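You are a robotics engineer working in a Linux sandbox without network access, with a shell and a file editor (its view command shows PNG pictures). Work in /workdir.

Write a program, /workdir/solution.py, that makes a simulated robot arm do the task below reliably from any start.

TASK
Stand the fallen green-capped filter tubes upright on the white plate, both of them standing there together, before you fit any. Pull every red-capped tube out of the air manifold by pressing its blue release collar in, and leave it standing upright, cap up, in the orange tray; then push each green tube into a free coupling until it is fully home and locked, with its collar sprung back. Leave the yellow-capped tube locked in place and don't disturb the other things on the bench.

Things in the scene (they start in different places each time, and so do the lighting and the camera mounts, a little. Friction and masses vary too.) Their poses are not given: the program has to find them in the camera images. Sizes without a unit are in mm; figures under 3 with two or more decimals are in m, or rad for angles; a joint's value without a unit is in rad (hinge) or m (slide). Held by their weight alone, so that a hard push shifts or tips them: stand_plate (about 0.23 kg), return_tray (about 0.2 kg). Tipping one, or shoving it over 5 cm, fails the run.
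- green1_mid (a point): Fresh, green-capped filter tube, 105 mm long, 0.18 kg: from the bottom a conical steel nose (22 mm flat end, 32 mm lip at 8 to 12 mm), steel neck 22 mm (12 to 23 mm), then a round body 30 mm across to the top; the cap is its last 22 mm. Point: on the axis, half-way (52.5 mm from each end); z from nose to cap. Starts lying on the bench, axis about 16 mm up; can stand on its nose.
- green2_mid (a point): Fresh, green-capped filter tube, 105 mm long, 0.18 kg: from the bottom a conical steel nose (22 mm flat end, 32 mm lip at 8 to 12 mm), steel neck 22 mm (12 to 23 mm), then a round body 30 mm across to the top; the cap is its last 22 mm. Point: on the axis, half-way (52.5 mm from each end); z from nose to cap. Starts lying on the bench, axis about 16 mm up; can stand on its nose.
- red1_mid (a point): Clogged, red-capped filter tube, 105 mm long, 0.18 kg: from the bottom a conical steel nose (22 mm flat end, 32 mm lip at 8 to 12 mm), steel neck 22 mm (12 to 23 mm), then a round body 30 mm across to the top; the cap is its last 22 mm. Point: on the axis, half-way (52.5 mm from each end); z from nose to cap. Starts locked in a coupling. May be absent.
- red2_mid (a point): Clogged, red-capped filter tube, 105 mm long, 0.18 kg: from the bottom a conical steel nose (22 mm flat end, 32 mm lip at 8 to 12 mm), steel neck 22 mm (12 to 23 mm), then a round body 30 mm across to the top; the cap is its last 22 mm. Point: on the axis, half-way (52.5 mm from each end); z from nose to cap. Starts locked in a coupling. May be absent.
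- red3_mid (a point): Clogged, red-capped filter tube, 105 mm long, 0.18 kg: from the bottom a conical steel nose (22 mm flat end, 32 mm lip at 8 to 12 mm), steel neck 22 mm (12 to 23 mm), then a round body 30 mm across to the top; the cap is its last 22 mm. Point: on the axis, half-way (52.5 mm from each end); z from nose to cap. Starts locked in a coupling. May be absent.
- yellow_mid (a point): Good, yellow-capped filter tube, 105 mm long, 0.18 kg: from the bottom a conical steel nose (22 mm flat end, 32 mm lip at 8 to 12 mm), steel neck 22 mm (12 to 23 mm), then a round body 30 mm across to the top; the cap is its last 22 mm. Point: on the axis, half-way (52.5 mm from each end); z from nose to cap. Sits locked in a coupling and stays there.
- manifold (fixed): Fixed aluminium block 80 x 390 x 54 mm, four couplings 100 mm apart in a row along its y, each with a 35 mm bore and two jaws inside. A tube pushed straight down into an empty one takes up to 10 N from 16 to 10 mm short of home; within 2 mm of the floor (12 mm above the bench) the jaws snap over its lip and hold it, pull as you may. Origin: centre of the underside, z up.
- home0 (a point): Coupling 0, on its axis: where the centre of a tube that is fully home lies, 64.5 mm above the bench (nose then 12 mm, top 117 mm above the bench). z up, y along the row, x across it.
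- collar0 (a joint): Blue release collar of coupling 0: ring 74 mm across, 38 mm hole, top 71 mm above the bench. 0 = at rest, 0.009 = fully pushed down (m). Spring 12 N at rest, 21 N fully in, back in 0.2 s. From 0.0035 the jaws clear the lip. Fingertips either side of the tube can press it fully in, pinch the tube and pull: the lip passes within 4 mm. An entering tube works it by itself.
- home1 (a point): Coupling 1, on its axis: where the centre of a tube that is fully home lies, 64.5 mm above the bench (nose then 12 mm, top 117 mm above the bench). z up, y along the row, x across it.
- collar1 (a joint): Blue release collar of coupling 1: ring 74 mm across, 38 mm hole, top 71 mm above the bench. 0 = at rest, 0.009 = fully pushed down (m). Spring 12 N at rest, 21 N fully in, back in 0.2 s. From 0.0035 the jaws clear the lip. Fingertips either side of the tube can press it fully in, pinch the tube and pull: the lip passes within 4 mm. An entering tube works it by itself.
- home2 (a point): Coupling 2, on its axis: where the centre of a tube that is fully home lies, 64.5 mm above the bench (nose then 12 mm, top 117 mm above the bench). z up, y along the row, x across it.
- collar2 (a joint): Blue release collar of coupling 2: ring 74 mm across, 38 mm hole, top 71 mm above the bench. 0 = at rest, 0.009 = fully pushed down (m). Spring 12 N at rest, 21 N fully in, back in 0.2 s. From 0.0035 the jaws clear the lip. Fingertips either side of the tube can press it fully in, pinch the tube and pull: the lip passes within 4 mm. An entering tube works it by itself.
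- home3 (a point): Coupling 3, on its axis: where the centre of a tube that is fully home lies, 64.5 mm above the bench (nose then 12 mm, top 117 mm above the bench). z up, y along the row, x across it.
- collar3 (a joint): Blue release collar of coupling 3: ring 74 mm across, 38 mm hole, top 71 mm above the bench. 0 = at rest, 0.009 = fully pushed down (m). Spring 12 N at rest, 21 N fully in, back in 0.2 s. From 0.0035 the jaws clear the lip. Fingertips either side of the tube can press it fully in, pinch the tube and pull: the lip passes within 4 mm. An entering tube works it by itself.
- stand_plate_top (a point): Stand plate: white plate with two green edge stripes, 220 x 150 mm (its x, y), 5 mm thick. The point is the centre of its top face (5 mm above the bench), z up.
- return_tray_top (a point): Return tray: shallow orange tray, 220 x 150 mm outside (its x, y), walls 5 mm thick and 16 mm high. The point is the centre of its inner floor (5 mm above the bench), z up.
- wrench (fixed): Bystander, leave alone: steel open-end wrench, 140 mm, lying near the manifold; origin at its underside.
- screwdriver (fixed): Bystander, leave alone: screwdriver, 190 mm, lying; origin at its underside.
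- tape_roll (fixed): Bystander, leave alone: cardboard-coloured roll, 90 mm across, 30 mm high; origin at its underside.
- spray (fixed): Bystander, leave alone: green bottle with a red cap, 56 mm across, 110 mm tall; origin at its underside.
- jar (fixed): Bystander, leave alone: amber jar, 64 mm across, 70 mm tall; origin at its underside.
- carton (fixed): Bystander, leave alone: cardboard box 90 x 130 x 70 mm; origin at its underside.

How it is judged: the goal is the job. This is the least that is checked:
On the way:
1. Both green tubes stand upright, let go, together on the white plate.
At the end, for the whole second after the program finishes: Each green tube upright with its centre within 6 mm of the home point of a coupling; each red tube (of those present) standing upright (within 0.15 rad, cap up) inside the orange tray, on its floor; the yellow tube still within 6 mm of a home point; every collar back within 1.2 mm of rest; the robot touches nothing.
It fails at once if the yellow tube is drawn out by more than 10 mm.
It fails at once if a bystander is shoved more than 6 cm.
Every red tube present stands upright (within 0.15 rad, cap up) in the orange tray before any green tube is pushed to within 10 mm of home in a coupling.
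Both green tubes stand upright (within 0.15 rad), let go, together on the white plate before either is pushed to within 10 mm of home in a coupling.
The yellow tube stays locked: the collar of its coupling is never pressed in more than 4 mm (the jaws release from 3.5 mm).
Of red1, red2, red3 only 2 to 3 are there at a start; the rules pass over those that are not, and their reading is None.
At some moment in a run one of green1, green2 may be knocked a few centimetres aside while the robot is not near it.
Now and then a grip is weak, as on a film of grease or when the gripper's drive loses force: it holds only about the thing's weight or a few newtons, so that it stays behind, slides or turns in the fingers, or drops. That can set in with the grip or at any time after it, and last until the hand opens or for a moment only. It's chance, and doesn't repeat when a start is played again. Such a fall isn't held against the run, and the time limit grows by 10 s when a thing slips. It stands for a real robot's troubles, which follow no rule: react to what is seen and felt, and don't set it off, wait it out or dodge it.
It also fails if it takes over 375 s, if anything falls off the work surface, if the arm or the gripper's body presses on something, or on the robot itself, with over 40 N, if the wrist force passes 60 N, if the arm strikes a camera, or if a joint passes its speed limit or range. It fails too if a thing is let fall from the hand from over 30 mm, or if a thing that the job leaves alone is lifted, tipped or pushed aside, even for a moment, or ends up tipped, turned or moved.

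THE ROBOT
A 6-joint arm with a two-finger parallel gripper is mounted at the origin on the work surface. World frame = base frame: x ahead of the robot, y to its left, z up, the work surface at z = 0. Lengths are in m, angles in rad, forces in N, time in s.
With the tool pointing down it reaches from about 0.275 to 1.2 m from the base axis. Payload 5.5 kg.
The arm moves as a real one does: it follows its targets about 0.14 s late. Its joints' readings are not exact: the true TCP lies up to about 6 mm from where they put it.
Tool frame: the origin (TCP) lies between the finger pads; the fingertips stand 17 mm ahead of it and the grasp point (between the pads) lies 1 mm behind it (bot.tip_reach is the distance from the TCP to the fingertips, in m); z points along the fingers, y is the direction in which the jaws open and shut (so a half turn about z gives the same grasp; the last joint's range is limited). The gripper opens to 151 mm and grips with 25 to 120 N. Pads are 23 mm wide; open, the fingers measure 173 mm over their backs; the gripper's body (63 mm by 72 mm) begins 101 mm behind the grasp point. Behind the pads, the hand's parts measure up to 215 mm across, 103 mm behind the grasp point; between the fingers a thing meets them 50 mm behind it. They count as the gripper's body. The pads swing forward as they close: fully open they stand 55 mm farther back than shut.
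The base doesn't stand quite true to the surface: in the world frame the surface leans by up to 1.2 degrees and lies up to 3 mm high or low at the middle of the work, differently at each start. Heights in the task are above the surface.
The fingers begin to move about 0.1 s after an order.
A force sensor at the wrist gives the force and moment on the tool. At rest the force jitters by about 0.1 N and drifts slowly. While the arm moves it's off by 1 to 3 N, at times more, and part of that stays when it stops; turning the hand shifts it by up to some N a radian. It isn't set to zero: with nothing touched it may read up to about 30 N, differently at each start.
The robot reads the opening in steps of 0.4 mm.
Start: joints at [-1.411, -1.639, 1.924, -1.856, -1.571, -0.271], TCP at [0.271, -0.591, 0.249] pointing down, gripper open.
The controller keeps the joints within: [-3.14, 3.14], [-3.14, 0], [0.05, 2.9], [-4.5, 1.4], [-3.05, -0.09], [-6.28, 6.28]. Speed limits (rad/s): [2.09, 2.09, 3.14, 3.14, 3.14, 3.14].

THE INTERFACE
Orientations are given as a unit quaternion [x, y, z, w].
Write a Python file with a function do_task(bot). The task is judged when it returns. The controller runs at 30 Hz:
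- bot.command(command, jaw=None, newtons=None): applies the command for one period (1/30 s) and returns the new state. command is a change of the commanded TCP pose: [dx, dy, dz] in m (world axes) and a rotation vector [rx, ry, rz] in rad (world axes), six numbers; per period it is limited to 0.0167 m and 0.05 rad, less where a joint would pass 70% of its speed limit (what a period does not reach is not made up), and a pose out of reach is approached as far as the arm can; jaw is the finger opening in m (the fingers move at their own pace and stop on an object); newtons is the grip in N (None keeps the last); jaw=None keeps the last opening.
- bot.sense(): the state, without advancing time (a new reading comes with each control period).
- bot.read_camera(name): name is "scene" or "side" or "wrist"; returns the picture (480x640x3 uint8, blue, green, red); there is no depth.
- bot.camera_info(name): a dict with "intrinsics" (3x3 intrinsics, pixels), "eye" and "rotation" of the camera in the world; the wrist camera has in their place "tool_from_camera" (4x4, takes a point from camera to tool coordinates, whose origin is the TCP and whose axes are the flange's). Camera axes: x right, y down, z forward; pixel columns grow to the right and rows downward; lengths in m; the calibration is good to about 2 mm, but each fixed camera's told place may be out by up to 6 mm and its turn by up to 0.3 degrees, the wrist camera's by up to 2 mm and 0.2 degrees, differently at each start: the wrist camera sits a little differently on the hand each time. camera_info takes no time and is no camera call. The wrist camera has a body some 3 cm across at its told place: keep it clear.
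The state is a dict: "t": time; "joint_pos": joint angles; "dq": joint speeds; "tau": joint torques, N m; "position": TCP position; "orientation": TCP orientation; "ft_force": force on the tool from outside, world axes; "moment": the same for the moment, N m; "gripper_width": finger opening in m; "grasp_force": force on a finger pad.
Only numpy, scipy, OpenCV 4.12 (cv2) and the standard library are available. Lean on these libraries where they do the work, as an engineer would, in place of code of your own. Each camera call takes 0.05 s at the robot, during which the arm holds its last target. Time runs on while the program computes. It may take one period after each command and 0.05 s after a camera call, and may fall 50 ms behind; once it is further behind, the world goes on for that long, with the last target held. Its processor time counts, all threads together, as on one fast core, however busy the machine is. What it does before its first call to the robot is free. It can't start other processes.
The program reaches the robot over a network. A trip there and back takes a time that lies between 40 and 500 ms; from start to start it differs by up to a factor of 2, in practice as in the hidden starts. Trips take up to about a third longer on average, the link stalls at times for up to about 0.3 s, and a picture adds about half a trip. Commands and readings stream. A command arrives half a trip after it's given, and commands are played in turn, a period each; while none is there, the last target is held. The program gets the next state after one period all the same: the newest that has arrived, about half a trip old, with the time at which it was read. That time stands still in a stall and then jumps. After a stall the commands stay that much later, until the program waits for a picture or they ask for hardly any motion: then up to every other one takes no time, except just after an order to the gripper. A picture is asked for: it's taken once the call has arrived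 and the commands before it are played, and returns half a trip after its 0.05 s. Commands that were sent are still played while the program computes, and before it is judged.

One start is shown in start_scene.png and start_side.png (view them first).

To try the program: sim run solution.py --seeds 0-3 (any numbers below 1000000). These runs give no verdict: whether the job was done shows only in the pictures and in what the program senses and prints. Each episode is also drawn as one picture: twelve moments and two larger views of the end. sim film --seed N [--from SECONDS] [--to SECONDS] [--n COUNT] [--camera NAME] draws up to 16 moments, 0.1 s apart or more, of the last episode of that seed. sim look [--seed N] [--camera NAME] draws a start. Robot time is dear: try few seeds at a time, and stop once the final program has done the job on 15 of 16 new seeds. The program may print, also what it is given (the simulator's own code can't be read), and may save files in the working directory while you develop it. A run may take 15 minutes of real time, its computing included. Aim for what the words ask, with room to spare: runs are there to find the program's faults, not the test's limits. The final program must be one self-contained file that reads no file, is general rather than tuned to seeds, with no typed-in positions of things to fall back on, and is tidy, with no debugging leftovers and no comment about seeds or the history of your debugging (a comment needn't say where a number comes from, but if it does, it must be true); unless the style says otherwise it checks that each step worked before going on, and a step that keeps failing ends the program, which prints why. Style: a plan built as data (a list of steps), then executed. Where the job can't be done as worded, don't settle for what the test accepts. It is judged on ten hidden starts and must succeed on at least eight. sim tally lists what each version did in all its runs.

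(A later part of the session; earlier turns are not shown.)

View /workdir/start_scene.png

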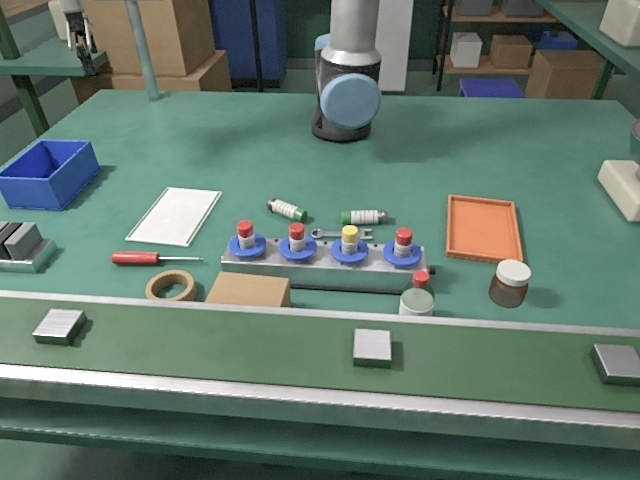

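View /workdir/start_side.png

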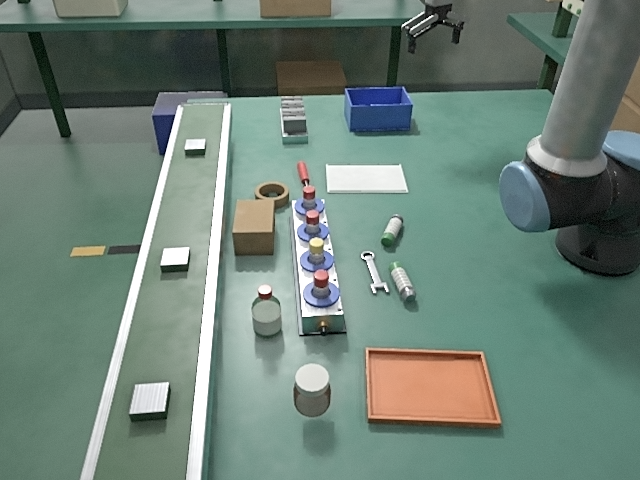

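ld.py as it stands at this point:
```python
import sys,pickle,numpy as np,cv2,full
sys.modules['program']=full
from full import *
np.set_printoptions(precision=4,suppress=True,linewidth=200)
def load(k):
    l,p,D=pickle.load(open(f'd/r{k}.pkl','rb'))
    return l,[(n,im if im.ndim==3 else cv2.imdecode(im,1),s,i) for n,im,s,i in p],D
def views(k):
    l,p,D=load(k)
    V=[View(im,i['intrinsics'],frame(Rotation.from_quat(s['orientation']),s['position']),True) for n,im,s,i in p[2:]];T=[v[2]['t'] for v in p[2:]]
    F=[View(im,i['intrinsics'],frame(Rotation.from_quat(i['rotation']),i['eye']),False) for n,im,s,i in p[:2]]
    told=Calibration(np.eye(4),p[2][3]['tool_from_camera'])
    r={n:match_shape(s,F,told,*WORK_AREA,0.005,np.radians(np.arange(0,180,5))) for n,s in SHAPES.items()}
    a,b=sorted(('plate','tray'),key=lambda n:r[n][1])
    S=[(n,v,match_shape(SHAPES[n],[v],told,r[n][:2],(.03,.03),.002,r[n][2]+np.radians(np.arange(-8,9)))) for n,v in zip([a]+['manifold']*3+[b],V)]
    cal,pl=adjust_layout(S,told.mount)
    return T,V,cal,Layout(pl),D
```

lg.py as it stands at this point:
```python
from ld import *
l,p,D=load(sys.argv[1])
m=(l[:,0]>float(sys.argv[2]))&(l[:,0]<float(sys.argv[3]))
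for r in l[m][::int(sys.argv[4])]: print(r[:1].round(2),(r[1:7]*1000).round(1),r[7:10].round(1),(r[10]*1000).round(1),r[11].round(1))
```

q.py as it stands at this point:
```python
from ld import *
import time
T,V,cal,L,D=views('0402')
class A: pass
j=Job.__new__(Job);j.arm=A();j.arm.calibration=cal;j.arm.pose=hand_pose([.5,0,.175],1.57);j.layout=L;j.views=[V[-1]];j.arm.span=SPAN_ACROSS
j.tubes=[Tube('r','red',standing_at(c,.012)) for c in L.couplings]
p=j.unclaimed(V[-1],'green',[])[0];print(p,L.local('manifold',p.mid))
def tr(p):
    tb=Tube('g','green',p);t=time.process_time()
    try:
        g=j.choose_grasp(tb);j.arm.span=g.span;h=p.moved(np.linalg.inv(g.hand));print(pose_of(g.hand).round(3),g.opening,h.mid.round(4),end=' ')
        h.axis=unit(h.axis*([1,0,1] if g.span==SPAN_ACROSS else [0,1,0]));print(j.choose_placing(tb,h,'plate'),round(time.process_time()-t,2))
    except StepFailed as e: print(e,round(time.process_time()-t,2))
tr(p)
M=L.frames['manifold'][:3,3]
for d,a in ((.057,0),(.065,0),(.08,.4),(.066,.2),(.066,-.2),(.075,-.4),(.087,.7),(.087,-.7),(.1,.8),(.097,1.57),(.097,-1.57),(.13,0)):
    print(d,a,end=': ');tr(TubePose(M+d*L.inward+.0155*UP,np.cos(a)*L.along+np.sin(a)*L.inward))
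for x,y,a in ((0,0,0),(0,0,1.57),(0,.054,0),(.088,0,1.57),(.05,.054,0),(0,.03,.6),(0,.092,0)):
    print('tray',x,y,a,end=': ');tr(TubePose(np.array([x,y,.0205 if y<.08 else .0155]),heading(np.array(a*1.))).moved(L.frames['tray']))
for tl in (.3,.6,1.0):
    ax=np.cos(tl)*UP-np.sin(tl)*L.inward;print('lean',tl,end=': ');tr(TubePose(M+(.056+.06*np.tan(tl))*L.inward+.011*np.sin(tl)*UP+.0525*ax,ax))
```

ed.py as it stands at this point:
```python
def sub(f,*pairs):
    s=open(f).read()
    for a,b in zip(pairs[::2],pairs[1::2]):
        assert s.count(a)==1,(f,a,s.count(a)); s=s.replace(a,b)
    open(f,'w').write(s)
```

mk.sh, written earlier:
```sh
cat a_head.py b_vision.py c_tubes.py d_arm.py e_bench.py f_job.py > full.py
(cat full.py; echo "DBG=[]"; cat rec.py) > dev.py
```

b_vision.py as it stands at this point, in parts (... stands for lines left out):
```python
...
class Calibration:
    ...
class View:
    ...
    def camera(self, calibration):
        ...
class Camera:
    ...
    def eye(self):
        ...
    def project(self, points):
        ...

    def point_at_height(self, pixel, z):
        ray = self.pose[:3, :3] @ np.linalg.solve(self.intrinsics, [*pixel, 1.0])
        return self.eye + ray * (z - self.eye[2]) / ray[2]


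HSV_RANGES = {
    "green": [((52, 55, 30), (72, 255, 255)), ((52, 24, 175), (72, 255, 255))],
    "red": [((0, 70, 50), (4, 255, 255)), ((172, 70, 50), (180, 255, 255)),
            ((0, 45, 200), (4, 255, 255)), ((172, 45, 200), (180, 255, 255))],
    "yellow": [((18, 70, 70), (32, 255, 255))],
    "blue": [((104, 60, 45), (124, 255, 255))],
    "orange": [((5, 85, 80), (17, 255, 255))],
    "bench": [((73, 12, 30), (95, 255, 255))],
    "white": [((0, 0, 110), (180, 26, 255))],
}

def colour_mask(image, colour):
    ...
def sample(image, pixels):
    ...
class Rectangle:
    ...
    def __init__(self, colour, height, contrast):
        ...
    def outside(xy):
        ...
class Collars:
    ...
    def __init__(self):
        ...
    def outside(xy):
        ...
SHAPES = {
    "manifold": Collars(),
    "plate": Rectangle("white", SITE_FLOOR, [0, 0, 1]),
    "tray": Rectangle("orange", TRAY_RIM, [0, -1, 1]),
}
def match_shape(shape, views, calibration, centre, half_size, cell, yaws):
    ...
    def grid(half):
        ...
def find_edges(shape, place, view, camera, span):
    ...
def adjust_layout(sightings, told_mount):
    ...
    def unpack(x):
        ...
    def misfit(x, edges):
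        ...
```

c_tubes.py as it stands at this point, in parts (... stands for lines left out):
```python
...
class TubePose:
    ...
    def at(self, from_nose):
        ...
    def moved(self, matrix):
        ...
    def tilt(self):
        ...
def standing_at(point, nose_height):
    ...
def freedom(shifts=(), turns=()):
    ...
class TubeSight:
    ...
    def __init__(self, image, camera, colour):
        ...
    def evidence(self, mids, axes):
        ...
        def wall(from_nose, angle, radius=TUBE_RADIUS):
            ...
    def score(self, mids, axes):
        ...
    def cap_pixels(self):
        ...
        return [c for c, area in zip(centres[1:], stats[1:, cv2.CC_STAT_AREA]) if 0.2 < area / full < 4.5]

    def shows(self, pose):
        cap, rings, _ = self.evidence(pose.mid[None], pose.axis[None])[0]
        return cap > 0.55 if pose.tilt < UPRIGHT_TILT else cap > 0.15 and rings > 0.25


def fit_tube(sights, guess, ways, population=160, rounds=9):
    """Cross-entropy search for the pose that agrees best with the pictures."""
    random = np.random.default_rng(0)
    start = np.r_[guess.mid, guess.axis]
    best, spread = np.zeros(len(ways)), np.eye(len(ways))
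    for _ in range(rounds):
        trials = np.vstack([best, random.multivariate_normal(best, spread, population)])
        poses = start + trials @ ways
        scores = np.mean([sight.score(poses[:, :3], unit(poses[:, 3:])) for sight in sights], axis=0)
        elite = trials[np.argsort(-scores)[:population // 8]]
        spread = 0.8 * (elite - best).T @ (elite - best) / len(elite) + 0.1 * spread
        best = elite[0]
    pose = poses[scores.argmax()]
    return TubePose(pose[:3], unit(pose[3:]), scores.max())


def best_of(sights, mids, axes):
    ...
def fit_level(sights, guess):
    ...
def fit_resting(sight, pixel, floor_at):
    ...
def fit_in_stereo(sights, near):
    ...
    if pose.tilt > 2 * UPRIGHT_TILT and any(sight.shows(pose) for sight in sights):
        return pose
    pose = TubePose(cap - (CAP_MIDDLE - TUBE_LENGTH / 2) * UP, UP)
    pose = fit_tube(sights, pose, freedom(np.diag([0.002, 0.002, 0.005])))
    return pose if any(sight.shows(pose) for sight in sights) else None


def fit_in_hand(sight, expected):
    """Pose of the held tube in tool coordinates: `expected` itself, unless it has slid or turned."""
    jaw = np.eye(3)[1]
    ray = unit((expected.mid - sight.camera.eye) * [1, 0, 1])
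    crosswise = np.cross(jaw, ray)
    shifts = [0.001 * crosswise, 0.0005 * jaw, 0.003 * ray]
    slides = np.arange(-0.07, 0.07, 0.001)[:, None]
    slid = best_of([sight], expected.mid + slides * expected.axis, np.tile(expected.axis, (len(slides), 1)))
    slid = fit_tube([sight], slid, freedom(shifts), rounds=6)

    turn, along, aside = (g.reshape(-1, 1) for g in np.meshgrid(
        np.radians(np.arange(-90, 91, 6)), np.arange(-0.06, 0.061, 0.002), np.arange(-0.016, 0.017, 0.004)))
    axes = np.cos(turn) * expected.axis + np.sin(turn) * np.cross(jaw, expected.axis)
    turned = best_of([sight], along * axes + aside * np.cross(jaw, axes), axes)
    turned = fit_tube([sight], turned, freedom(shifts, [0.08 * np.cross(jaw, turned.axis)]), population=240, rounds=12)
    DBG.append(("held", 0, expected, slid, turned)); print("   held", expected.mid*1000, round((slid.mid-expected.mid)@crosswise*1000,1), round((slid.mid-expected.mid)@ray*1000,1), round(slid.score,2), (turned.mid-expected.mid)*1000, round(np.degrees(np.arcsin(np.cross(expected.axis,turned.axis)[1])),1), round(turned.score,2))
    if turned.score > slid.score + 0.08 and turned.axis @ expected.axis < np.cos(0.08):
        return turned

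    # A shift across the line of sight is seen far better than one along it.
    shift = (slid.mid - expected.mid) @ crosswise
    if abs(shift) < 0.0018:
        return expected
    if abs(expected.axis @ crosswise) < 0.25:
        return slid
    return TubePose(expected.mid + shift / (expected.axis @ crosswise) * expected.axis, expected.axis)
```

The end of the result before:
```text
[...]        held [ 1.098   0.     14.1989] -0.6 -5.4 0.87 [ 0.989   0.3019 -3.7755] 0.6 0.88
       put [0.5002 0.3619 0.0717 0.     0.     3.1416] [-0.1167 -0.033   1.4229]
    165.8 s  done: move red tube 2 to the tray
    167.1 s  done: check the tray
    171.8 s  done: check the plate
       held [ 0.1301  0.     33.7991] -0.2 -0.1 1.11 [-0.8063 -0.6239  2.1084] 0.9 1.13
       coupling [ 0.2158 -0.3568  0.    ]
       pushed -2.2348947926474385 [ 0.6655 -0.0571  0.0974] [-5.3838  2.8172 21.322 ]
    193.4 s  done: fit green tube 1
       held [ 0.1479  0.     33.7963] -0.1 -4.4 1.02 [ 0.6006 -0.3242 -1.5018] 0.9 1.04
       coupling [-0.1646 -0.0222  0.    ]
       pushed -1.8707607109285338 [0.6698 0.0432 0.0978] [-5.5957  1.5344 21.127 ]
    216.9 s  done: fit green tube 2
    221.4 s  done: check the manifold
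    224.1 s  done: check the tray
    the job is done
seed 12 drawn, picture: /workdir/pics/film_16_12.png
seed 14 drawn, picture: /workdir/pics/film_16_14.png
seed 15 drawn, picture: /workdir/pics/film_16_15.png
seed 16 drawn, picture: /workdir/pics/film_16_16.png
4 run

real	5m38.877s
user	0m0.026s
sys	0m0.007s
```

```bash
cd /workdir; cat > pk.py <<'E'
from ld import *
ims=[]
for a in sys.argv[1:]:
    k,ts=a.split(':');l,p,D=load(k)
    for t in ts.split(','):
        n,im,s,_=min(p,key=lambda v:abs(v[2]['t']-float(t)));im=im.copy();cv2.putText(im,'%s %.1f'%(k,s['t']),(5,470),0,1,(0,255,255),2);ims.append(im)
ims+=[ims[0]*0]*(-len(ims)%3)
cv2.imwrite('m.png',np.vstack([np.hstack(ims[i:i+3]) for i in range(0,len(ims),3)]))
E
ls -la d; python3 -c "
from ld import *
for k in '0402 6215 4420 8308'.split():
  try:
    l,p,D=load(k);f=np.linalg.norm(l[:,7:10]-l[0,7:10],axis=1);print(k,[round(v[2]['t'],1) for v in p],[round(d[1],1) for d in D],sorted(set(l[f>33,0].round(0))))
  except Exception as e: print(k,e)
"
```

```text
total 223532
drwxr-xr-x 2 agent agent     4096 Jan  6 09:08 .
drwxr-xr-x 4 agent agent     4096 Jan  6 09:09 ..
-rw-r--r-- 1 agent agent  9224554 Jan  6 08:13 p170.pkl
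-rw-r--r-- 1 agent agent  9224554 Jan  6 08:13 p821.pkl
-rw-r--r-- 1 agent agent 25402903 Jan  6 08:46 r0265.pkl
-rw-r--r-- 1 agent agent 24824775 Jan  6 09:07 r0402.pkl
-rw-r--r-- 1 agent agent 18917319 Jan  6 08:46 r3838.pkl
-rw-r--r-- 1 agent agent 16344603 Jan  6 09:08 r4420.pkl
-rw-r--r-- 1 agent agent 22455058 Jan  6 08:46 r4508.pkl
-rw-r--r-- 1 agent agent 11895425 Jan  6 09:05 r6215.pkl
-rw-r--r-- 1 agent agent 31843654 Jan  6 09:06 r8308.pkl
-rw-r--r-- 1 agent agent 20095402 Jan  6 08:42 r9512.pkl
-rw-r--r-- 1 agent agent 38169399 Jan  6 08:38 rA.pkl
-rw-r--r-- 1 agent agent   459350 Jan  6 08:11 w0.png
0402 [0.3, 0.8, 3.1, 5.9, 8.5, 11.2, 13.6, 16.2, 17.8, 21.4, 32.5, 40.5, 42.6, 46.3, 56.0, 64.2, 70.2, 80.8, 82.5, 84.3, 87.7, 99.0, 108.0, 109.7, 112.1, 123.0, 127.7, 135.0, 137.2, 147.7, 151.6, 158.9, 160.9, 171.2, 174.6, 181.9, 183.4, 184.8, 188.2, 189.8, 191.4, 198.5, 216.6, 224.2, 241.8, 243.3, 245.3, 248.0, 249.8] [32.5, 99.0, 123.0, 127.7, 147.7, 151.6, 171.2, 174.6, 198.5, 224.2] [np.float64(52.0), np.float64(61.0)]
6215 [0.2, 0.6, 2.8, 5.3, 7.8, 10.3, 12.6, 15.1, 16.6, 22.5, 31.4, 39.2, 41.8, 47.5, 57.2, 64.7, 66.2, 68.4, 77.3, 81.5, 88.0, 90.2, 99.4, 102.4] [31.4, 57.2, 77.3, 81.5, 99.4, 102.4] [np.float64(104.0), np.float64(105.0), np.float64(106.0), np.float64(107.0)]
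4420 [0.3, 0.7, 3.2, 5.7, 8.6, 11.2, 13.7, 16.1, 17.7, 23.8, 34.4, 35.1, 43.8, 45.3, 47.0, 48.7, 50.2, 51.8, 53.4, 55.2, 59.6, 61.7, 71.3, 72.8, 74.5, 76.2, 81.0, 91.3, 99.2, 101.0, 104.5, 114.4, 121.9, 125.4, 136.4, 144.4, 146.1, 147.6, 149.2, 150.9, 152.8, 154.5, 156.4, 158.2, 160.0, 161.8, 163.6, 165.5, 167.3, 169.1, 170.8, 172.9, 175.3, 177.5, 179.2, 181.2, 182.8, 184.7, 186.4, 188.9, 190.9, 192.6, 194.5, 196.2, 198.1, 199.8, 202.3, 204.2, 206.6, 209.6, 212.3, 214.1, 216.5, 219.3, 222.7, 224.3, 226.7, 237.4, 242.1, 249.1, 251.6, 261.8, 266.0, 273.4, 275.7, 285.9, 289.8, 297.0, 298.4, 299.7, 303.1, 304.6, 306.3, 308.0, 309.6, 311.1, 312.8, 314.5, 316.5, 318.3, 320.0, 324.5, 336.1, 337.5, 339.2, 341.0, 342.5, 344.0, 345.7, 347.4, 349.0, 350.4, 352.1, 353.8, 355.4, 356.9, 358.6, 360.3, 361.8, 363.3, 365.1, 366.8, 371.4, 373.4] [34.4, 35.1, 59.6, 61.7, 91.3, 136.4, 237.4, 242.1, 261.8, 266.0, 285.9, 289.8, 324.5, 371.4, 373.4] [np.float64(110.0), np.float64(119.0), np.float64(326.0), np.float64(329.0), np.float64(330.0), np.float64(331.0)]
8308 [0.2, 0.6, 2.8, 5.3, 7.8, 10.3, 12.7, 15.1, 15.5, 15.8, 19.6, 22.0, 24.5, 27.0, 29.4, 31.8, 32.1, 32.5, 36.3, 38.9, 41.5, 44.0, 46.6, 49.1, 49.5, 49.8, 53.5, 56.0, 58.5, 61.0, 63.4, 65.9, 67.4, 72.9, 81.9, 89.5, 91.4, 94.5, 104.3, 111.7, 113.1, 114.6, 116.2, 118.1, 119.5, 120.9, 122.5, 125.0, 134.4, 138.7, 144.9, 146.8, 156.1, 159.4, 165.8, 167.1, 170.4, 171.8, 178.7, 195.6, 202.6, 218.3, 219.7, 221.4, 224.1] [81.9, 104.3, 134.4, 138.7, 156.1, 159.4, 178.7, 202.6] []
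```

```bash
cd /workdir; python3 pk.py 6215:77.3,99.4,102.4 4420:43.8,50.2,53.4,59.6,146.1,324.5 8308:5.3,7.8,10.3; python3 lg.py 0402 50.5 53 3;python3 lg.py 0402 59.5 62 3
```

View /workdir/m.png

```text
[50.52] [563.3 -67.1  -6.2 563.3 -67.1  -5.1] [ 4.4 14.1 -2.8] 121.9 0.0
[50.63] [563.3 -67.1  -6.4 563.3 -67.1  -5.4] [ 4.3 14.1 -2.8] 121.9 0.0
[50.72] [563.3 -67.1  -6.7 563.3 -67.1  -5.6] [ 4.4 13.9 -3. ] 121.9 0.0
[50.83] [563.3 -67.1  -7.  563.3 -67.1  -5.9] [ 4.1 14.  -2.7] 121.9 0.0
[50.93] [563.3 -67.1  -7.2 563.3 -67.1  -6.2] [ 4.5 14.1 -2.8] 121.9 0.0
[51.03] [563.3 -67.1  -7.5 563.3 -67.1  -6.4] [ 4.3 13.9 -2.9] 121.9 0.0
[51.11] [563.3 -67.1  -7.8 563.3 -67.1  -6.6] [ 4.1 13.8 -3. ] 121.9 0.0
[51.22] [563.3 -67.1  -8.  563.3 -67.1  -6.9] [ 4.1 13.9 -2.7] 121.9 0.0
[51.33] [563.3 -67.1  -8.3 563.3 -67.1  -7.2] [ 4.3 13.7 -2.8] 121.9 0.0
[51.42] [563.3 -67.1  -8.5 563.3 -67.2  -7.4] [ 1.3 16.   4.3] 121.9 3.6
[51.53] [563.3 -67.1  -4.2 563.4 -67.2  -7.5] [-2.7 18.3 12.3] 121.9 7.7
[51.63] [563.2 -67.1   2.7 563.4 -67.2  -7.6] [-6.6 20.7 20.3] 121.9 11.7
[51.72] [563.2 -67.    3.1 563.4 -67.3  -7.7] [-10.   22.8  27.9] 121.9 15.6
[51.83] [563.2 -67.    3.1 563.3 -67.2  -7.4] [ 1.7 16.   0.6] 121.9 2.3
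[51.92] [563.2 -67.    3.1 563.1 -67.   -4.1] [ 4.1 14.  -3.6] 121.9 0.0
[52.02] [563.2 -67.    3.1 563.3 -67.1   0.9] [ 4.4 13.7 -2.5] 121.9 0.0
[52.12] [563.2 -67.    3.1 563.3 -67.1   2.7] [ 4.3 13.8 -2.9] 121.9 0.0
[52.22] [563.2 -67.    3.1 563.2 -67.1   3.1] [ 4.5 13.9 -3.2] 121.5 0.0
[52.32] [563.2 -67.    3.1 563.2 -67.1   3.1] [ 4.4 13.9 -3.7] 106.5 0.0
[52.43] [563.2 -67.    3.1 563.5 -67.2   3.4] [ 4.9 13.3 -0.4] 104.3 50.8
[52.53] [563.2 -67.    3.2 563.5 -67.2   3.4] [ 4.7 13.5 -0.4] 104.3 50.8
[52.63] [563.1 -67.    5.8 563.5 -67.2   3.4] [ 4.9 13.3 -0.4] 104.3 50.8
[52.71] [563.  -66.9  16.3 563.5 -67.2   3.4] [ 4.8 13.5 -0.4] 104.3 50.8
[52.82] [562.7 -66.7  34.8 563.5 -67.2   3.4] [ 4.6 13.5 -0.3] 104.3 50.8
[52.92] [562.3 -66.5  55.8 563.3 -67.1   3.6] [ 4.8 13.7 -5.3] 104.3 52.7
[59.52] [449.9  42.4   2.  449.7  42.4   3.2] [ 4.2 14.  -5. ] 104.3 53.0
[59.62] [449.9  42.4   1.7 449.7  42.4   2.9] [ 4.1 13.9 -4.9] 104.3 53.0
[59.73] [449.9  42.4   1.4 449.7  42.4   2.5] [ 4.2 13.9 -5.1] 104.3 53.0
[59.83] [449.9  42.4   1.1 449.7  42.4   2.2] [ 4.3 14.1 -4.8] 104.3 53.0
[59.93] [449.9  42.4   0.8 449.7  42.4   1.9] [ 4.5 14.2 -5.1] 104.3 53.0
[60.02] [449.9  42.4   0.5 449.7  42.4   1.6] [ 4.3 14.  -5. ] 104.3 53.0
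[60.12] [449.9  42.4   0.1 449.7  42.4   1.3] [ 4.4 13.9 -5.2] 104.3 53.0
[60.23] [449.9  42.4  -0.2 449.7  42.4   1. ] [ 4.4 14.  -4.9] 104.3 53.0
[60.32] [449.9  42.4  -0.5 449.7  42.4   0.7] [ 4.7 14.2 -5. ] 104.3 53.0
[60.43] [449.9  42.4  -0.8 449.7  42.4   0.3] [ 4.2 14.2 -5. ] 104.3 53.0
[60.53] [449.9  42.3  -1.1 449.7  42.4   0. ] [ 4.  14.  -5.1] 104.3 53.0
[60.62] [449.9  42.3  -1.4 449.7  42.4  -0.3] [ 4.4 13.7 -5.2] 104.3 53.0
[60.73] [449.9  42.3  -1.7 449.7  42.4  -0.6] [ 4.2 14.1 -5.3] 104.3 53.0
[60.81] [449.9  42.3  -2.1 449.7  42.4  -0.8] [ 4.  14.3 -5. ] 104.3 53.0
[60.93] [449.9  42.3  -2.4 449.7  42.4  -1.2] [ 2.6 14.8 -0.9] 104.3 55.5
[61.02] [449.9  42.3  -1.3 449.8  42.3  -1.3] [-4.3 17.9 12.5] 104.3 63.7
[61.12] [449.9  42.3  -1.2 449.9  42.3  -1.5] [-11.2  20.7  25.8] 104.3 71.8
[61.23] [449.9  42.3  -1.2 450.   42.2  -1.6] [-18.6  24.2  40.5] 104.3 80.8
[61.33] [449.9  42.3  -1.2 449.9  42.2  -1.5] [-14.2  22.3  31.3] 104.3 75.2
[61.42] [449.9  42.3  -1.2 449.8  42.4  -1.3] [-2.7 16.8  6.9] 104.3 60.3
[61.53] [449.9  42.3  -1.2 449.9  42.4  -1.2] [ 4.1 14.  -2.6] 117.1 0.0
[61.62] [449.9  42.3  -1.1 449.9  42.4  -1.2] [ 4.3 14.  -3.1] 124.8 0.0
[61.72] [449.9  42.4   1.3 449.9  42.4  -1.2] [ 4.2 13.9 -3.2] 125.2 0.0
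[61.83] [449.7  42.5  11.2 449.9  42.4  -1.2] [ 4.3 13.8 -3.2] 125.2 0.0
[61.93] [449.5  42.6  28.6 449.9  42.4  -1.2] [ 4.3 14.  -3.2] 125.2 0.0
```

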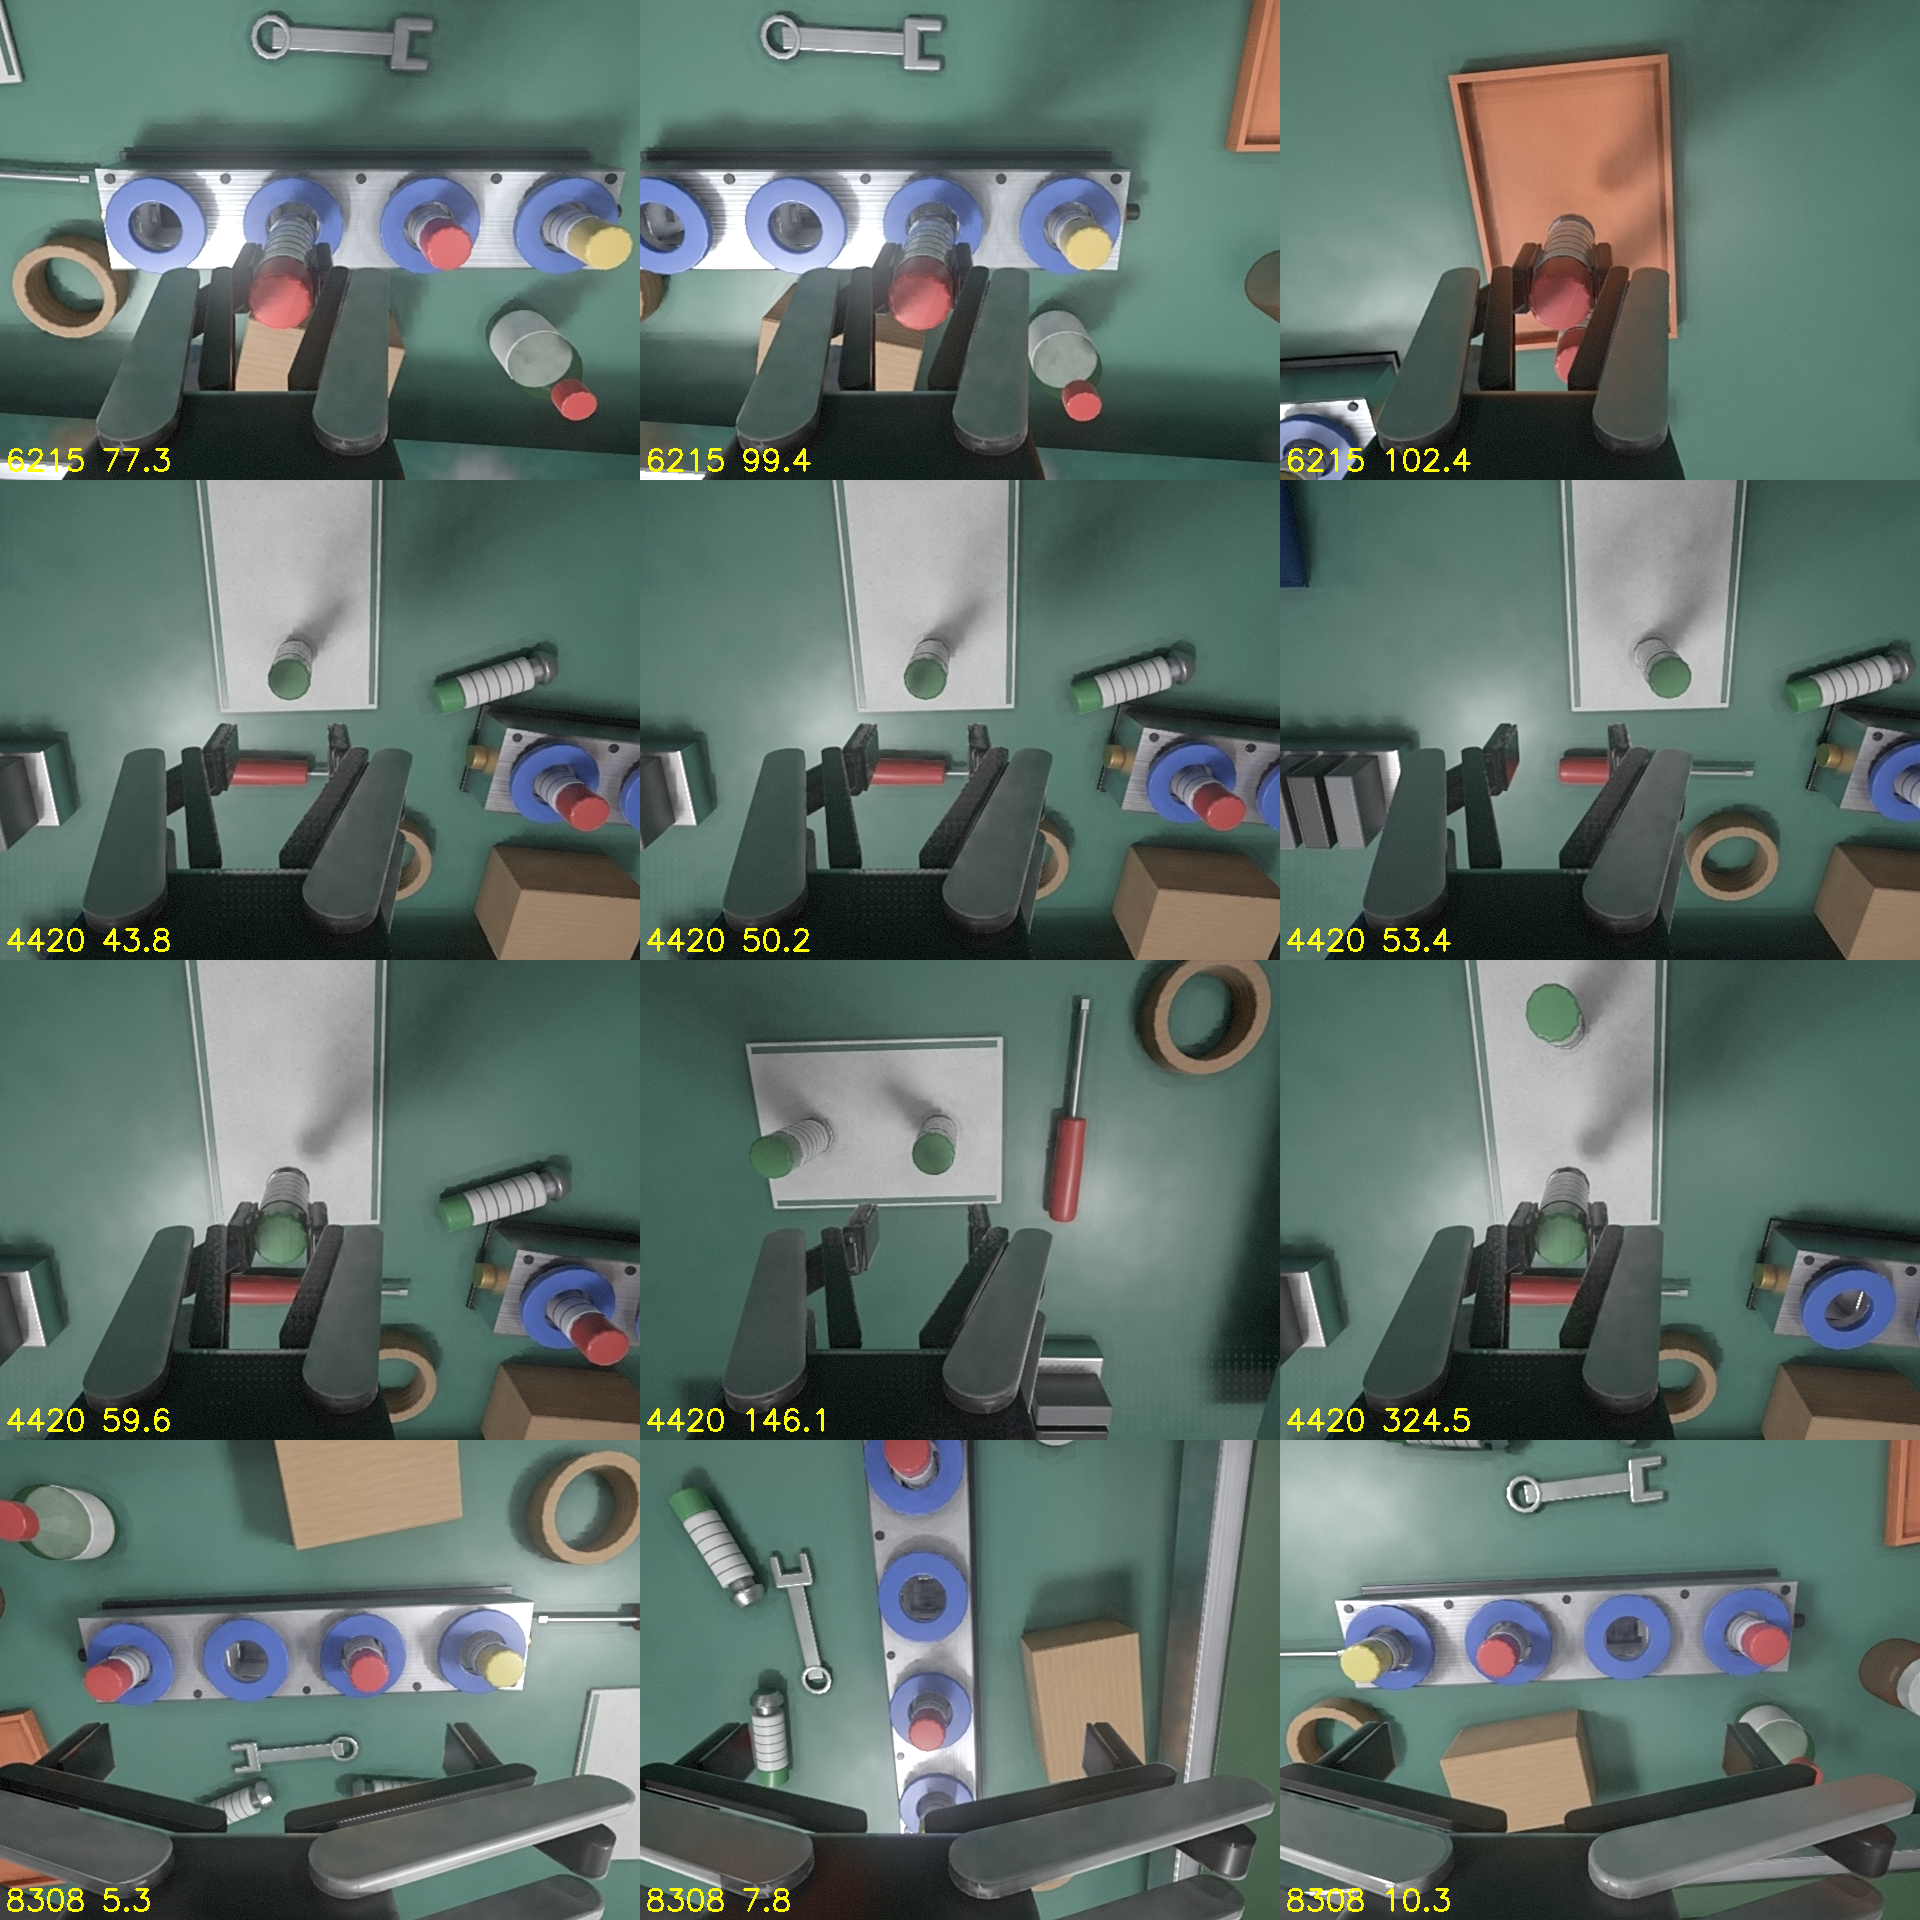

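```bash
cd /workdir; cat > q.py <<'E'
from ld import *
rows=[]
def crop(k,t,c,h=48):
    l,p,D=load(k);im=min(p,key=lambda v:abs(v[2]['t']-t))[1];x,y=c;s=im[y-h:y+h,x-h:x+h]
    H=cv2.cvtColor(cv2.GaussianBlur(s,(3,3),0),cv2.COLOR_BGR2HSV)
    print(k,t);print(' H',H[4::5,h,0]);print(' S',H[4::5,h,1]);print(' V',H[4::5,h,2])
crop('6215',99.4,(282,285));crop('6215',102.4,(282,290));crop('4420',43.8,(290,192));crop('4420',59.6,(282,262));crop('8308',5.3,(505,228));crop('8308',10.3,(86,222));crop('0402',32.5,(282,325));crop('8308',7.8,(286,290))
E
python3 q.py
```

```text
6215 99.4
 H [ 98  90  92 167 173 176 177 178 179   0   0   0   0   0   0   0   0   0   8]
 S [ 32  24  25  19  48  48  70  99 102 103 103 102 104 102 105 106 107 110  94]
 V [128 126 130  95 111 106 110 129 147 153 176 187 201 217 221 222 222 220 114]
6215 102.4
 H [10 12  8  7  6  5  2  1  1  0  0  0  0  0  0  0  0  6  6]
 S [ 73  56 112 147 147 150 144 133 126 124 118 117 117 117 118 118 118  65  95]
 V [129 123  89 116 113 102 103 113 123 136 162 174 188 192 193 195 193 160 139]
4420 43.8
 H [ 0 60 75  0  0 78 67 66 65 65 65 66 65 66 65 80 83 79 80]
 S [ 0  2  5  0  0 10 27 55 55 58 56 60 56 54 45  4  5 33 38]
 V [187 166 103 142 149 125 122  97 106 110 113 119 127 138 126 202 201 130 146]
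4420 59.6
 H [75 75 75 75 75 69 66 69 65 65 66 65 65 66 64 66 65 69 76]
 S [ 4  4  4  4  4 16 23 46 60 63 60 63 61 61 61 59 63 66 55]
 V [137 132 127 126 125 114 110  94 107 117 127 134 138 143 147 147 149 131  60]
8308 5.3
 H [114 114 114 114 114  33  26  26  26  26  27  26  26  64  81  81  81  81  81]
 S [56 56 61 65 54 18 64 64 65 69 71 74 69 10 39 42 43 43 44]
 V [214 215 214 200 171 126 228 228 226 225 223 221 217 209 157 158 160 159 158]
8308 10.3
 H [114 113 113 113 113  38  28  26  26  26  26  26  26  26  90  82  82  77  28]
 S [105 108 110 111  59  43  83  84  87  89  91  92  90  21  21  64  66  67  68]
 V [199 196 197 184 174 118 191 224 223 223 222 221 221 206 135 128 124  76  56]
0402 32.5
 H [71 75 75 71 60 57 68 67 66 64 64 64 65 64 65 64 64 53 53]
 S [ 23  20  16  21  18  17 113 116 121 106 104  93  99 101  89  25  18  62  47]
 V [ 89  77  93  95 100 135  54  68  61  65  66  74  67  68  86 216 223  37  43]
8308 7.8
 H [114 115 115 114 120 158 168 178 179 179 179 178 179 177   0 120 120 120 115]
 S [86 65 30 34 25 48 63 91 88 83 77 71 64 24  0  6  8 14 69]
 V [131 125  94 114 135 101 109 182 201 204 208 212 215 226 255 207 182 169 134]
```

```bash
cd /workdir; python3 - <<'E'
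from ed import sub
def between(f,a,b,new):
    s=open(f).read(); i=s.index(a); j=s.index(b,i) if b else len(s); open(f,'w').write(s[:i]+new+s[j:])
sub('b_vision.py',"((52, 55, 30), (72, 255, 255)), ((52, 24, 175)","((54, 34, 30), (71, 255, 255)), ((54, 22, 175)","(72, 255, 255))],","(71, 255, 255))],",
"((18, 70, 70), (32, 255, 255))","((18, 35, 70), (34, 255, 255))")
sub('c_tubes.py',"def fit_tube(sights, guess, ways, population=160, rounds=9):\n    \"\"\"Cross-entropy search for the pose that agrees best with the pictures.\"\"\"",
"def fit_tube(sights, guess, ways, population=160, rounds=9, reluctance=0.0):\n    \"\"\"Cross-entropy search for the pose that agrees best with the pictures.\n\n    `reluctance` is the score that a typical change costs, for all the ways or for each.\n    \"\"\"",
"        elite = trials","        scores -= (reluctance * trials ** 2).sum(axis=1)\n        elite = trials")
between('c_tubes.py',"def fit_in_hand",None,'''def fit_in_hand(sight, expected):
    """Pose of the held tube in tool coordinates: `expected` itself, unless it has clearly slid or turned."""
    jaw = np.eye(3)[1]
    ray = unit((expected.mid - sight.camera.eye) * [1, 0, 1])
    play = [0.001 * np.cross(jaw, ray), 0.001 * jaw, 0.004 * ray]
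    steady = fit_tube([sight], expected, freedom(play), rounds=6, reluctance=0.03)

    slides = np.arange(-0.07, 0.07, 0.001)[:, None]
    slid = best_of([sight], expected.mid + slides * expected.axis, np.tile(expected.axis, (len(slides), 1)))
    slid = fit_tube([sight], slid, freedom([*play, 0.002 * expected.axis]), reluctance=np.array([0.03, 0.03, 0.03, 0]))

    turn, along, aside = (g.reshape(-1, 1) for g in np.meshgrid(
        np.radians(np.arange(-90, 91, 6)), np.arange(-0.06, 0.061, 0.002), np.arange(-0.016, 0.017, 0.004)))
    axes = np.cos(turn) * expected.axis + np.sin(turn) * np.cross(jaw, expected.axis)
    turned = best_of([sight], along * axes + aside * np.cross(jaw, axes), axes)
    turned = fit_tube([sight], turned, freedom(play, [0.08 * np.cross(jaw, turned.axis)]), population=240, rounds=12)
    DBG.append(("held", 0, expected, slid, turned)); print("   held %.2f | slid %5.1f %+.2f | turned %5.1f %+.2f" % (steady.score, (slid.mid-expected.mid)@expected.axis*1000, slid.score-steady.score, np.degrees(np.arcsin(np.cross(expected.axis,turned.axis)[1])), turned.score-max(slid.score,steady.score)))
    if turned.score > max(steady.score, slid.score) + 0.15 and turned.axis @ expected.axis < np.cos(0.1):
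        return turned
    return slid if slid.score > steady.score + 0.15 else expected


''')
E
sh mk.sh 7; cat > mkih.py <<'E'
from ld import *
S=[]
for k in '0402 6215 4420 8308 3838 0265 4508 9512'.split():
    T,V,cal,L,D=views(k)
    for d in D:
        t,held=d[1],d[2]
        if abs(held.mid[1])>1e-6 or (abs(held.axis[2])>.95 and held.mid[2]<.01): continue
        v=V[np.argmin(abs(np.array(T)-t))]
        S.append((k,t,v.image,v.intrinsics,cal.mount,held,'red' if abs(held.axis[2])>.95 and held.mid[2]<.02 else 'green'))
pickle.dump(S,open('d/ih.pkl','wb'));print(len(S))
E
python3 mkih.py; cat > q.py <<'E'
from ld import *
full.DBG=[]
for k,t,im,K,M,h,col in pickle.load(open('d/ih.pkl','rb')):
    print(k,'%5.1f'%t,col[0],'T' if abs(h.axis[2])>.95 else 'x',end='');r=fit_in_hand(TubeSight(im,Camera(K,M),col),h)
    if r is not h: print('   ^^^^')
E
python3 q.py
```

```text
75
0402  32.5 g x   held 1.18 | slid  -1.5 +0.01 | turned   5.9 +0.09
0402  99.0 g x   held 1.09 | slid   0.3 +0.01 | turned  -2.9 +0.05
0402 123.0 r T   held 1.17 | slid   1.6 +0.01 | turned   0.2 +0.01
0402 127.7 r T   held 1.03 | slid   1.2 +0.01 | turned  -0.2 +0.00
0402 147.7 r T   held 1.12 | slid   1.9 +0.01 | turned   0.4 +0.01
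0402 151.6 r T   held 0.86 | slid   2.0 +0.01 | turned   1.3 +0.04
0402 171.2 r T   held 1.15 | slid   0.6 +0.00 | turned   0.4 +0.00
0402 174.6 r T   held 0.97 | slid   2.1 +0.01 | turned   0.1 +0.01
0402 198.5 g T   held 1.19 | slid   1.5 +0.02 | turned   0.9 +0.01
0402 224.2 g T   held 1.09 | slid   1.4 +0.01 | turned   1.6 +0.03
6215  31.4 g x   held 1.29 | slid   0.3 +0.00 | turned   1.9 +0.01
6215  57.2 g x   held 1.20 | slid  -0.6 +0.00 | turned   1.3 +0.01
6215  77.3 r T   held 0.93 | slid   1.3 +0.01 | turned   2.5 +0.02
6215  81.5 r T   held 0.90 | slid   1.1 +0.00 | turned   0.8 +0.02
6215  99.4 r T   held 0.84 | slid  11.9 +0.00 | turned   2.4 +0.07
4420  34.4 g x   held 1.20 | slid  -1.0 +0.02 | turned   1.3 +0.01
4420  35.1 g x   held 1.20 | slid  -0.9 +0.01 | turned   1.4 +0.01
4420  59.6 g T   held 0.96 | slid   5.8 +0.11 | turned   1.3 +0.04
4420  91.3 g x   held 1.08 | slid  -1.8 +0.04 | turned   0.8 +0.01
4420 136.4 g x   held 1.18 | slid  -1.5 +0.01 | turned   1.5 +0.03
4420 237.4 r T   held 1.02 | slid   1.4 +0.01 | turned   0.6 +0.02
4420 242.1 r T   held 0.96 | slid   1.2 +0.01 | turned   0.4 +0.01
4420 261.8 r T   held 0.97 | slid   2.8 +0.02 | turned   0.4 -0.03
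4420 266.0 r T   held 0.87 | slid   4.4 +0.03 | turned   0.8 -0.05
4420 285.9 r T   held 1.08 | slid   0.8 +0.00 | turned   0.0 +0.00
4420 289.8 r T   held 0.97 | slid   2.2 +0.01 | turned  -0.3 +0.01
4420 324.5 g T   held 0.95 | slid   7.5 +0.08 | turned   1.8 +0.05
4420 371.4 g T   held 0.96 | slid   7.0 +0.08 | turned   1.4 +0.04
8308  81.9 g x   held 1.27 | slid   0.3 +0.00 | turned   0.2 +0.00
8308 104.3 g x   held 1.01 | slid  -1.2 +0.01 | turned   6.3 +0.12
8308 134.4 r T   held 1.15 | slid   1.1 +0.00 | turned   0.9 +0.02
8308 138.7 r T   held 1.00 | slid   1.3 +0.01 | turned   1.1 +0.03
8308 156.1 r T   held 1.17 | slid   1.6 +0.00 | turned   0.3 +0.01
8308 159.4 r T   held 0.83 | slid   3.5 +0.02 | turned   0.6 +0.03
8308 178.7 g T   held 1.00 | slid   0.1 +0.00 | turned   1.4 +0.03
8308 202.6 g T   held 0.93 | slid   2.5 +0.00 | turned   1.0 +0.03
3838  32.4 g x   held 0.96 | slid   4.4 +0.02 | turned   2.3 +0.32
3838  58.9 g x   held 1.23 | slid   0.2 +0.00 | turned   0.6 +0.01
3838  79.8 r T   held 1.35 | slid  -1.8 +0.01 | turned   0.3 +0.01
3838  83.8 r T   held 1.03 | slid  -3.0 +0.02 | turned   0.5 +0.01
3838 102.6 r T   held 1.25 | slid  -1.7 +0.01 | turned   0.2 +0.00
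3838 107.0 r T   held 0.93 | slid  -0.8 +0.00 | turned   0.2 +0.00
3838 128.6 g T   held 1.17 | slid   2.5 +0.01 | turned   0.2 +0.00
3838 153.5 g T   held 1.21 | slid   0.8 +0.00 | turned   0.4 +0.01
0265  31.2 g x   held 1.28 | slid   0.6 +0.06 | turned  -3.4 +0.07
0265  59.1 g x   held 1.61 | slid   0.0 +0.00 | turned  -2.9 +0.03
0265  92.2 g x   held 1.22 | slid  -1.2 +0.01 | turned   5.3 +0.05
0265 110.5 r T   held 1.19 | slid  -0.5 +0.00 | turned   0.7 +0.00
0265 115.2 r T   held 1.09 | slid  -1.0 +0.00 | turned   1.1 +0.01
0265 130.9 r T   held 1.26 | slid  -1.0 +0.00 | turned   1.0 +0.01
0265 134.7 r T   held 1.17 | slid  -0.2 +0.00 | turned   0.5 +0.01
0265 151.5 r T   held 1.27 | slid  -0.7 +0.01 | turned   0.6 +0.01
0265 155.2 r T   held 1.16 | slid  -0.6 +0.00 | turned   0.5 +0.01
0265 174.0 g T   held 1.20 | slid  -1.2 +0.00 | turned   1.1 +0.03
0265 195.1 g T   held 1.26 | slid  -1.2 +0.00 | turned   0.9 +0.02
4508  28.3 g x   held 1.09 | slid   1.1 +0.08 | turned  -0.9 +0.01
4508  52.5 g x   held 1.28 | slid   0.2 -0.00 | turned  -0.9 +0.01
4508  79.9 g x   held 1.85 | slid   0.8 +0.01 | turned  -1.3 +0.02
4508  98.8 g x   held 1.35 | slid   0.4 +0.00 | turned   0.3 +0.01
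4508 119.0 r T   held 1.12 | slid   1.0 +0.01 | turned   0.3 +0.00
4508 122.8 r T   held 0.96 | slid   0.4 +0.00 | turned   0.9 +0.02
4508 139.6 r T   held 1.14 | slid  -0.0 +0.00 | turned   0.2 +0.00
4508 143.9 r T   held 1.05 | slid   0.3 +0.00 | turned  -0.0 +0.00
4508 161.1 g T   held 1.01 | slid   3.5 +0.02 | turned   1.2 +0.03
4508 184.2 g T   held 1.05 | slid   2.6 +0.01 | turned   0.9 +0.02
9512  30.9 g x   held 1.38 | slid   1.2 +0.00 | turned   2.8 +0.02
9512  55.3 g x   held 1.23 | slid  -0.4 +0.00 | turned   0.9 +0.01
9512  72.4 r T   held 1.31 | slid  -1.9 +0.05 | turned   1.2 +0.03
9512  76.8 r T   held 1.03 | slid  -2.3 +0.05 | turned   1.2 +0.04
9512  91.7 r T   held 1.24 | slid  -0.5 +0.01 | turned   8.4 -0.01
9512  95.5 r T   held 0.98 | slid   0.8 +0.00 | turned   7.3 -0.06
9512 111.9 r T   held 1.27 | slid  -0.8 +0.01 | turned   1.4 +0.02
9512 115.4 r T   held 1.18 | slid   0.3 +0.00 | turned   0.8 +0.02
9512 135.4 g T   held 1.18 | slid  -2.5 +0.02 | turned   1.5 +0.02
9512 158.4 g T   held 1.26 | slid  -0.5 +0.00 | turned   1.2 +0.04
```

```bash
cd /workdir; cat > q2.py <<'E'
from ld import *
from multiprocessing import Pool
import io,contextlib
full.DBG=[]
S=pickle.load(open('d/ih.pkl','rb'))
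C=[(.005,0),(.008,0),(.012,0),(.02,0),(.03,0),(0,8),(0,-8),(0,15),(0,-15),(.005,30),(.01,-40)]
def one(i):
    k,t,im,K,M,h,col=S[i];s=TubeSight(im,Camera(K,M),col);o=[]
    for d,a in C:
        r=Rotation.from_euler('y',a,degrees=True);e=TubePose(r.apply(h.mid+d*h.axis),r.apply(h.axis))
        with contextlib.redirect_stdout(io.StringIO()): f=fit_in_hand(s,e)
        o.append(((f.at(0)-h.at(0))@h.axis*1000,np.degrees(np.arccos(min(1,f.axis@h.axis)))))
    return o
cv2.setNumThreads(1)
with Pool(4) as p: R=np.array(p.map(one,range(len(S))))
top=np.array([abs(s[5].axis[2])>.95 for s in S])
for n,m in(('top',top),('tilted',~top)):
    print(n)
    for j,c in enumerate(C): print(c,'nose mm',np.percentile(R[m,j,0],[0,10,50,90,100]).round(1),'deg',np.percentile(R[m,j,1],[50,90,100]).round(1))
E
OMP_NUM_THREADS=1 python3 q2.py
```

```text
top
(0.005, 0) nose mm [-3.1 -0.9  5.   5.   5. ] deg [0. 0. 0.]
(0.008, 0) nose mm [-3.1 -1.6  1.4  8.   8. ] deg [0. 0. 0.]
(0.012, 0) nose mm [-3.  -1.5  1.9 12.  12. ] deg [0. 0. 0.]
(0.02, 0) nose mm [-3.1 -1.5  0.9  4.2 20. ] deg [0. 0. 0.]
(0.03, 0) nose mm [-3.1 -1.6  1.   3.7 11.9] deg [0. 0. 0.]
(0, 8) nose mm [-8.  -4.3 -0.1  3.3 10. ] deg [0.9 8.  8. ]
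(0, -8) nose mm [-12.1 -10.5  -1.2   9.1  20.7] deg [ 1.2  8.  12.8]
(0, 15) nose mm [-11.8  -5.1  -0.9   7.5  13.9] deg [ 1.2  2.9 15. ]
(0, -15) nose mm [-11.6  -4.8  -0.7   7.8  13.8] deg [1.2 2.2 7.9]
(0.005, 30) nose mm [-11.1  -4.7  -0.7   4.5  13.6] deg [ 0.7  1.6 30. ]
(0.01, -40) nose mm [-7.7 -4.5 -0.7  5.4 10.4] deg [0.8 1.5 2.5]
tilted
(0.005, 0) nose mm [-1.7 -1.5  0.1  1.2  4.3] deg [0. 0. 0.]
(0.008, 0) nose mm [-1.8 -1.4  0.1  1.1  4.3] deg [0. 0. 0.]
(0.012, 0) nose mm [-1.8 -1.5  0.1  1.1  4.4] deg [0. 0. 0.]
(0.02, 0) nose mm [-1.8 -1.4  0.1  1.1  4.4] deg [0. 0. 0.]
(0.03, 0) nose mm [-1.8 -1.5  0.2  1.1  4.4] deg [0. 0. 0.]
(0, 8) nose mm [-2.6 -2.   0.   2.2  3.3] deg [1.4 8.  8. ]
(0, -8) nose mm [-5.7 -4.4  0.1  1.8  5. ] deg [1.4 8.  8. ]
(0, 15) nose mm [-5.7 -4.3 -0.6  2.3  5. ] deg [1.4 5.2 6.4]
(0, -15) nose mm [-5.6 -4.3 -0.9  2.4  5. ] deg [1.4 5.1 6.3]
(0.005, 30) nose mm [-5.7 -4.3 -0.6  2.4  5. ] deg [1.4 5.3 6.4]
(0.01, -40) nose mm [-5.7 -4.3  0.1  2.3  5. ] deg [1.3 5.2 6.4]
```

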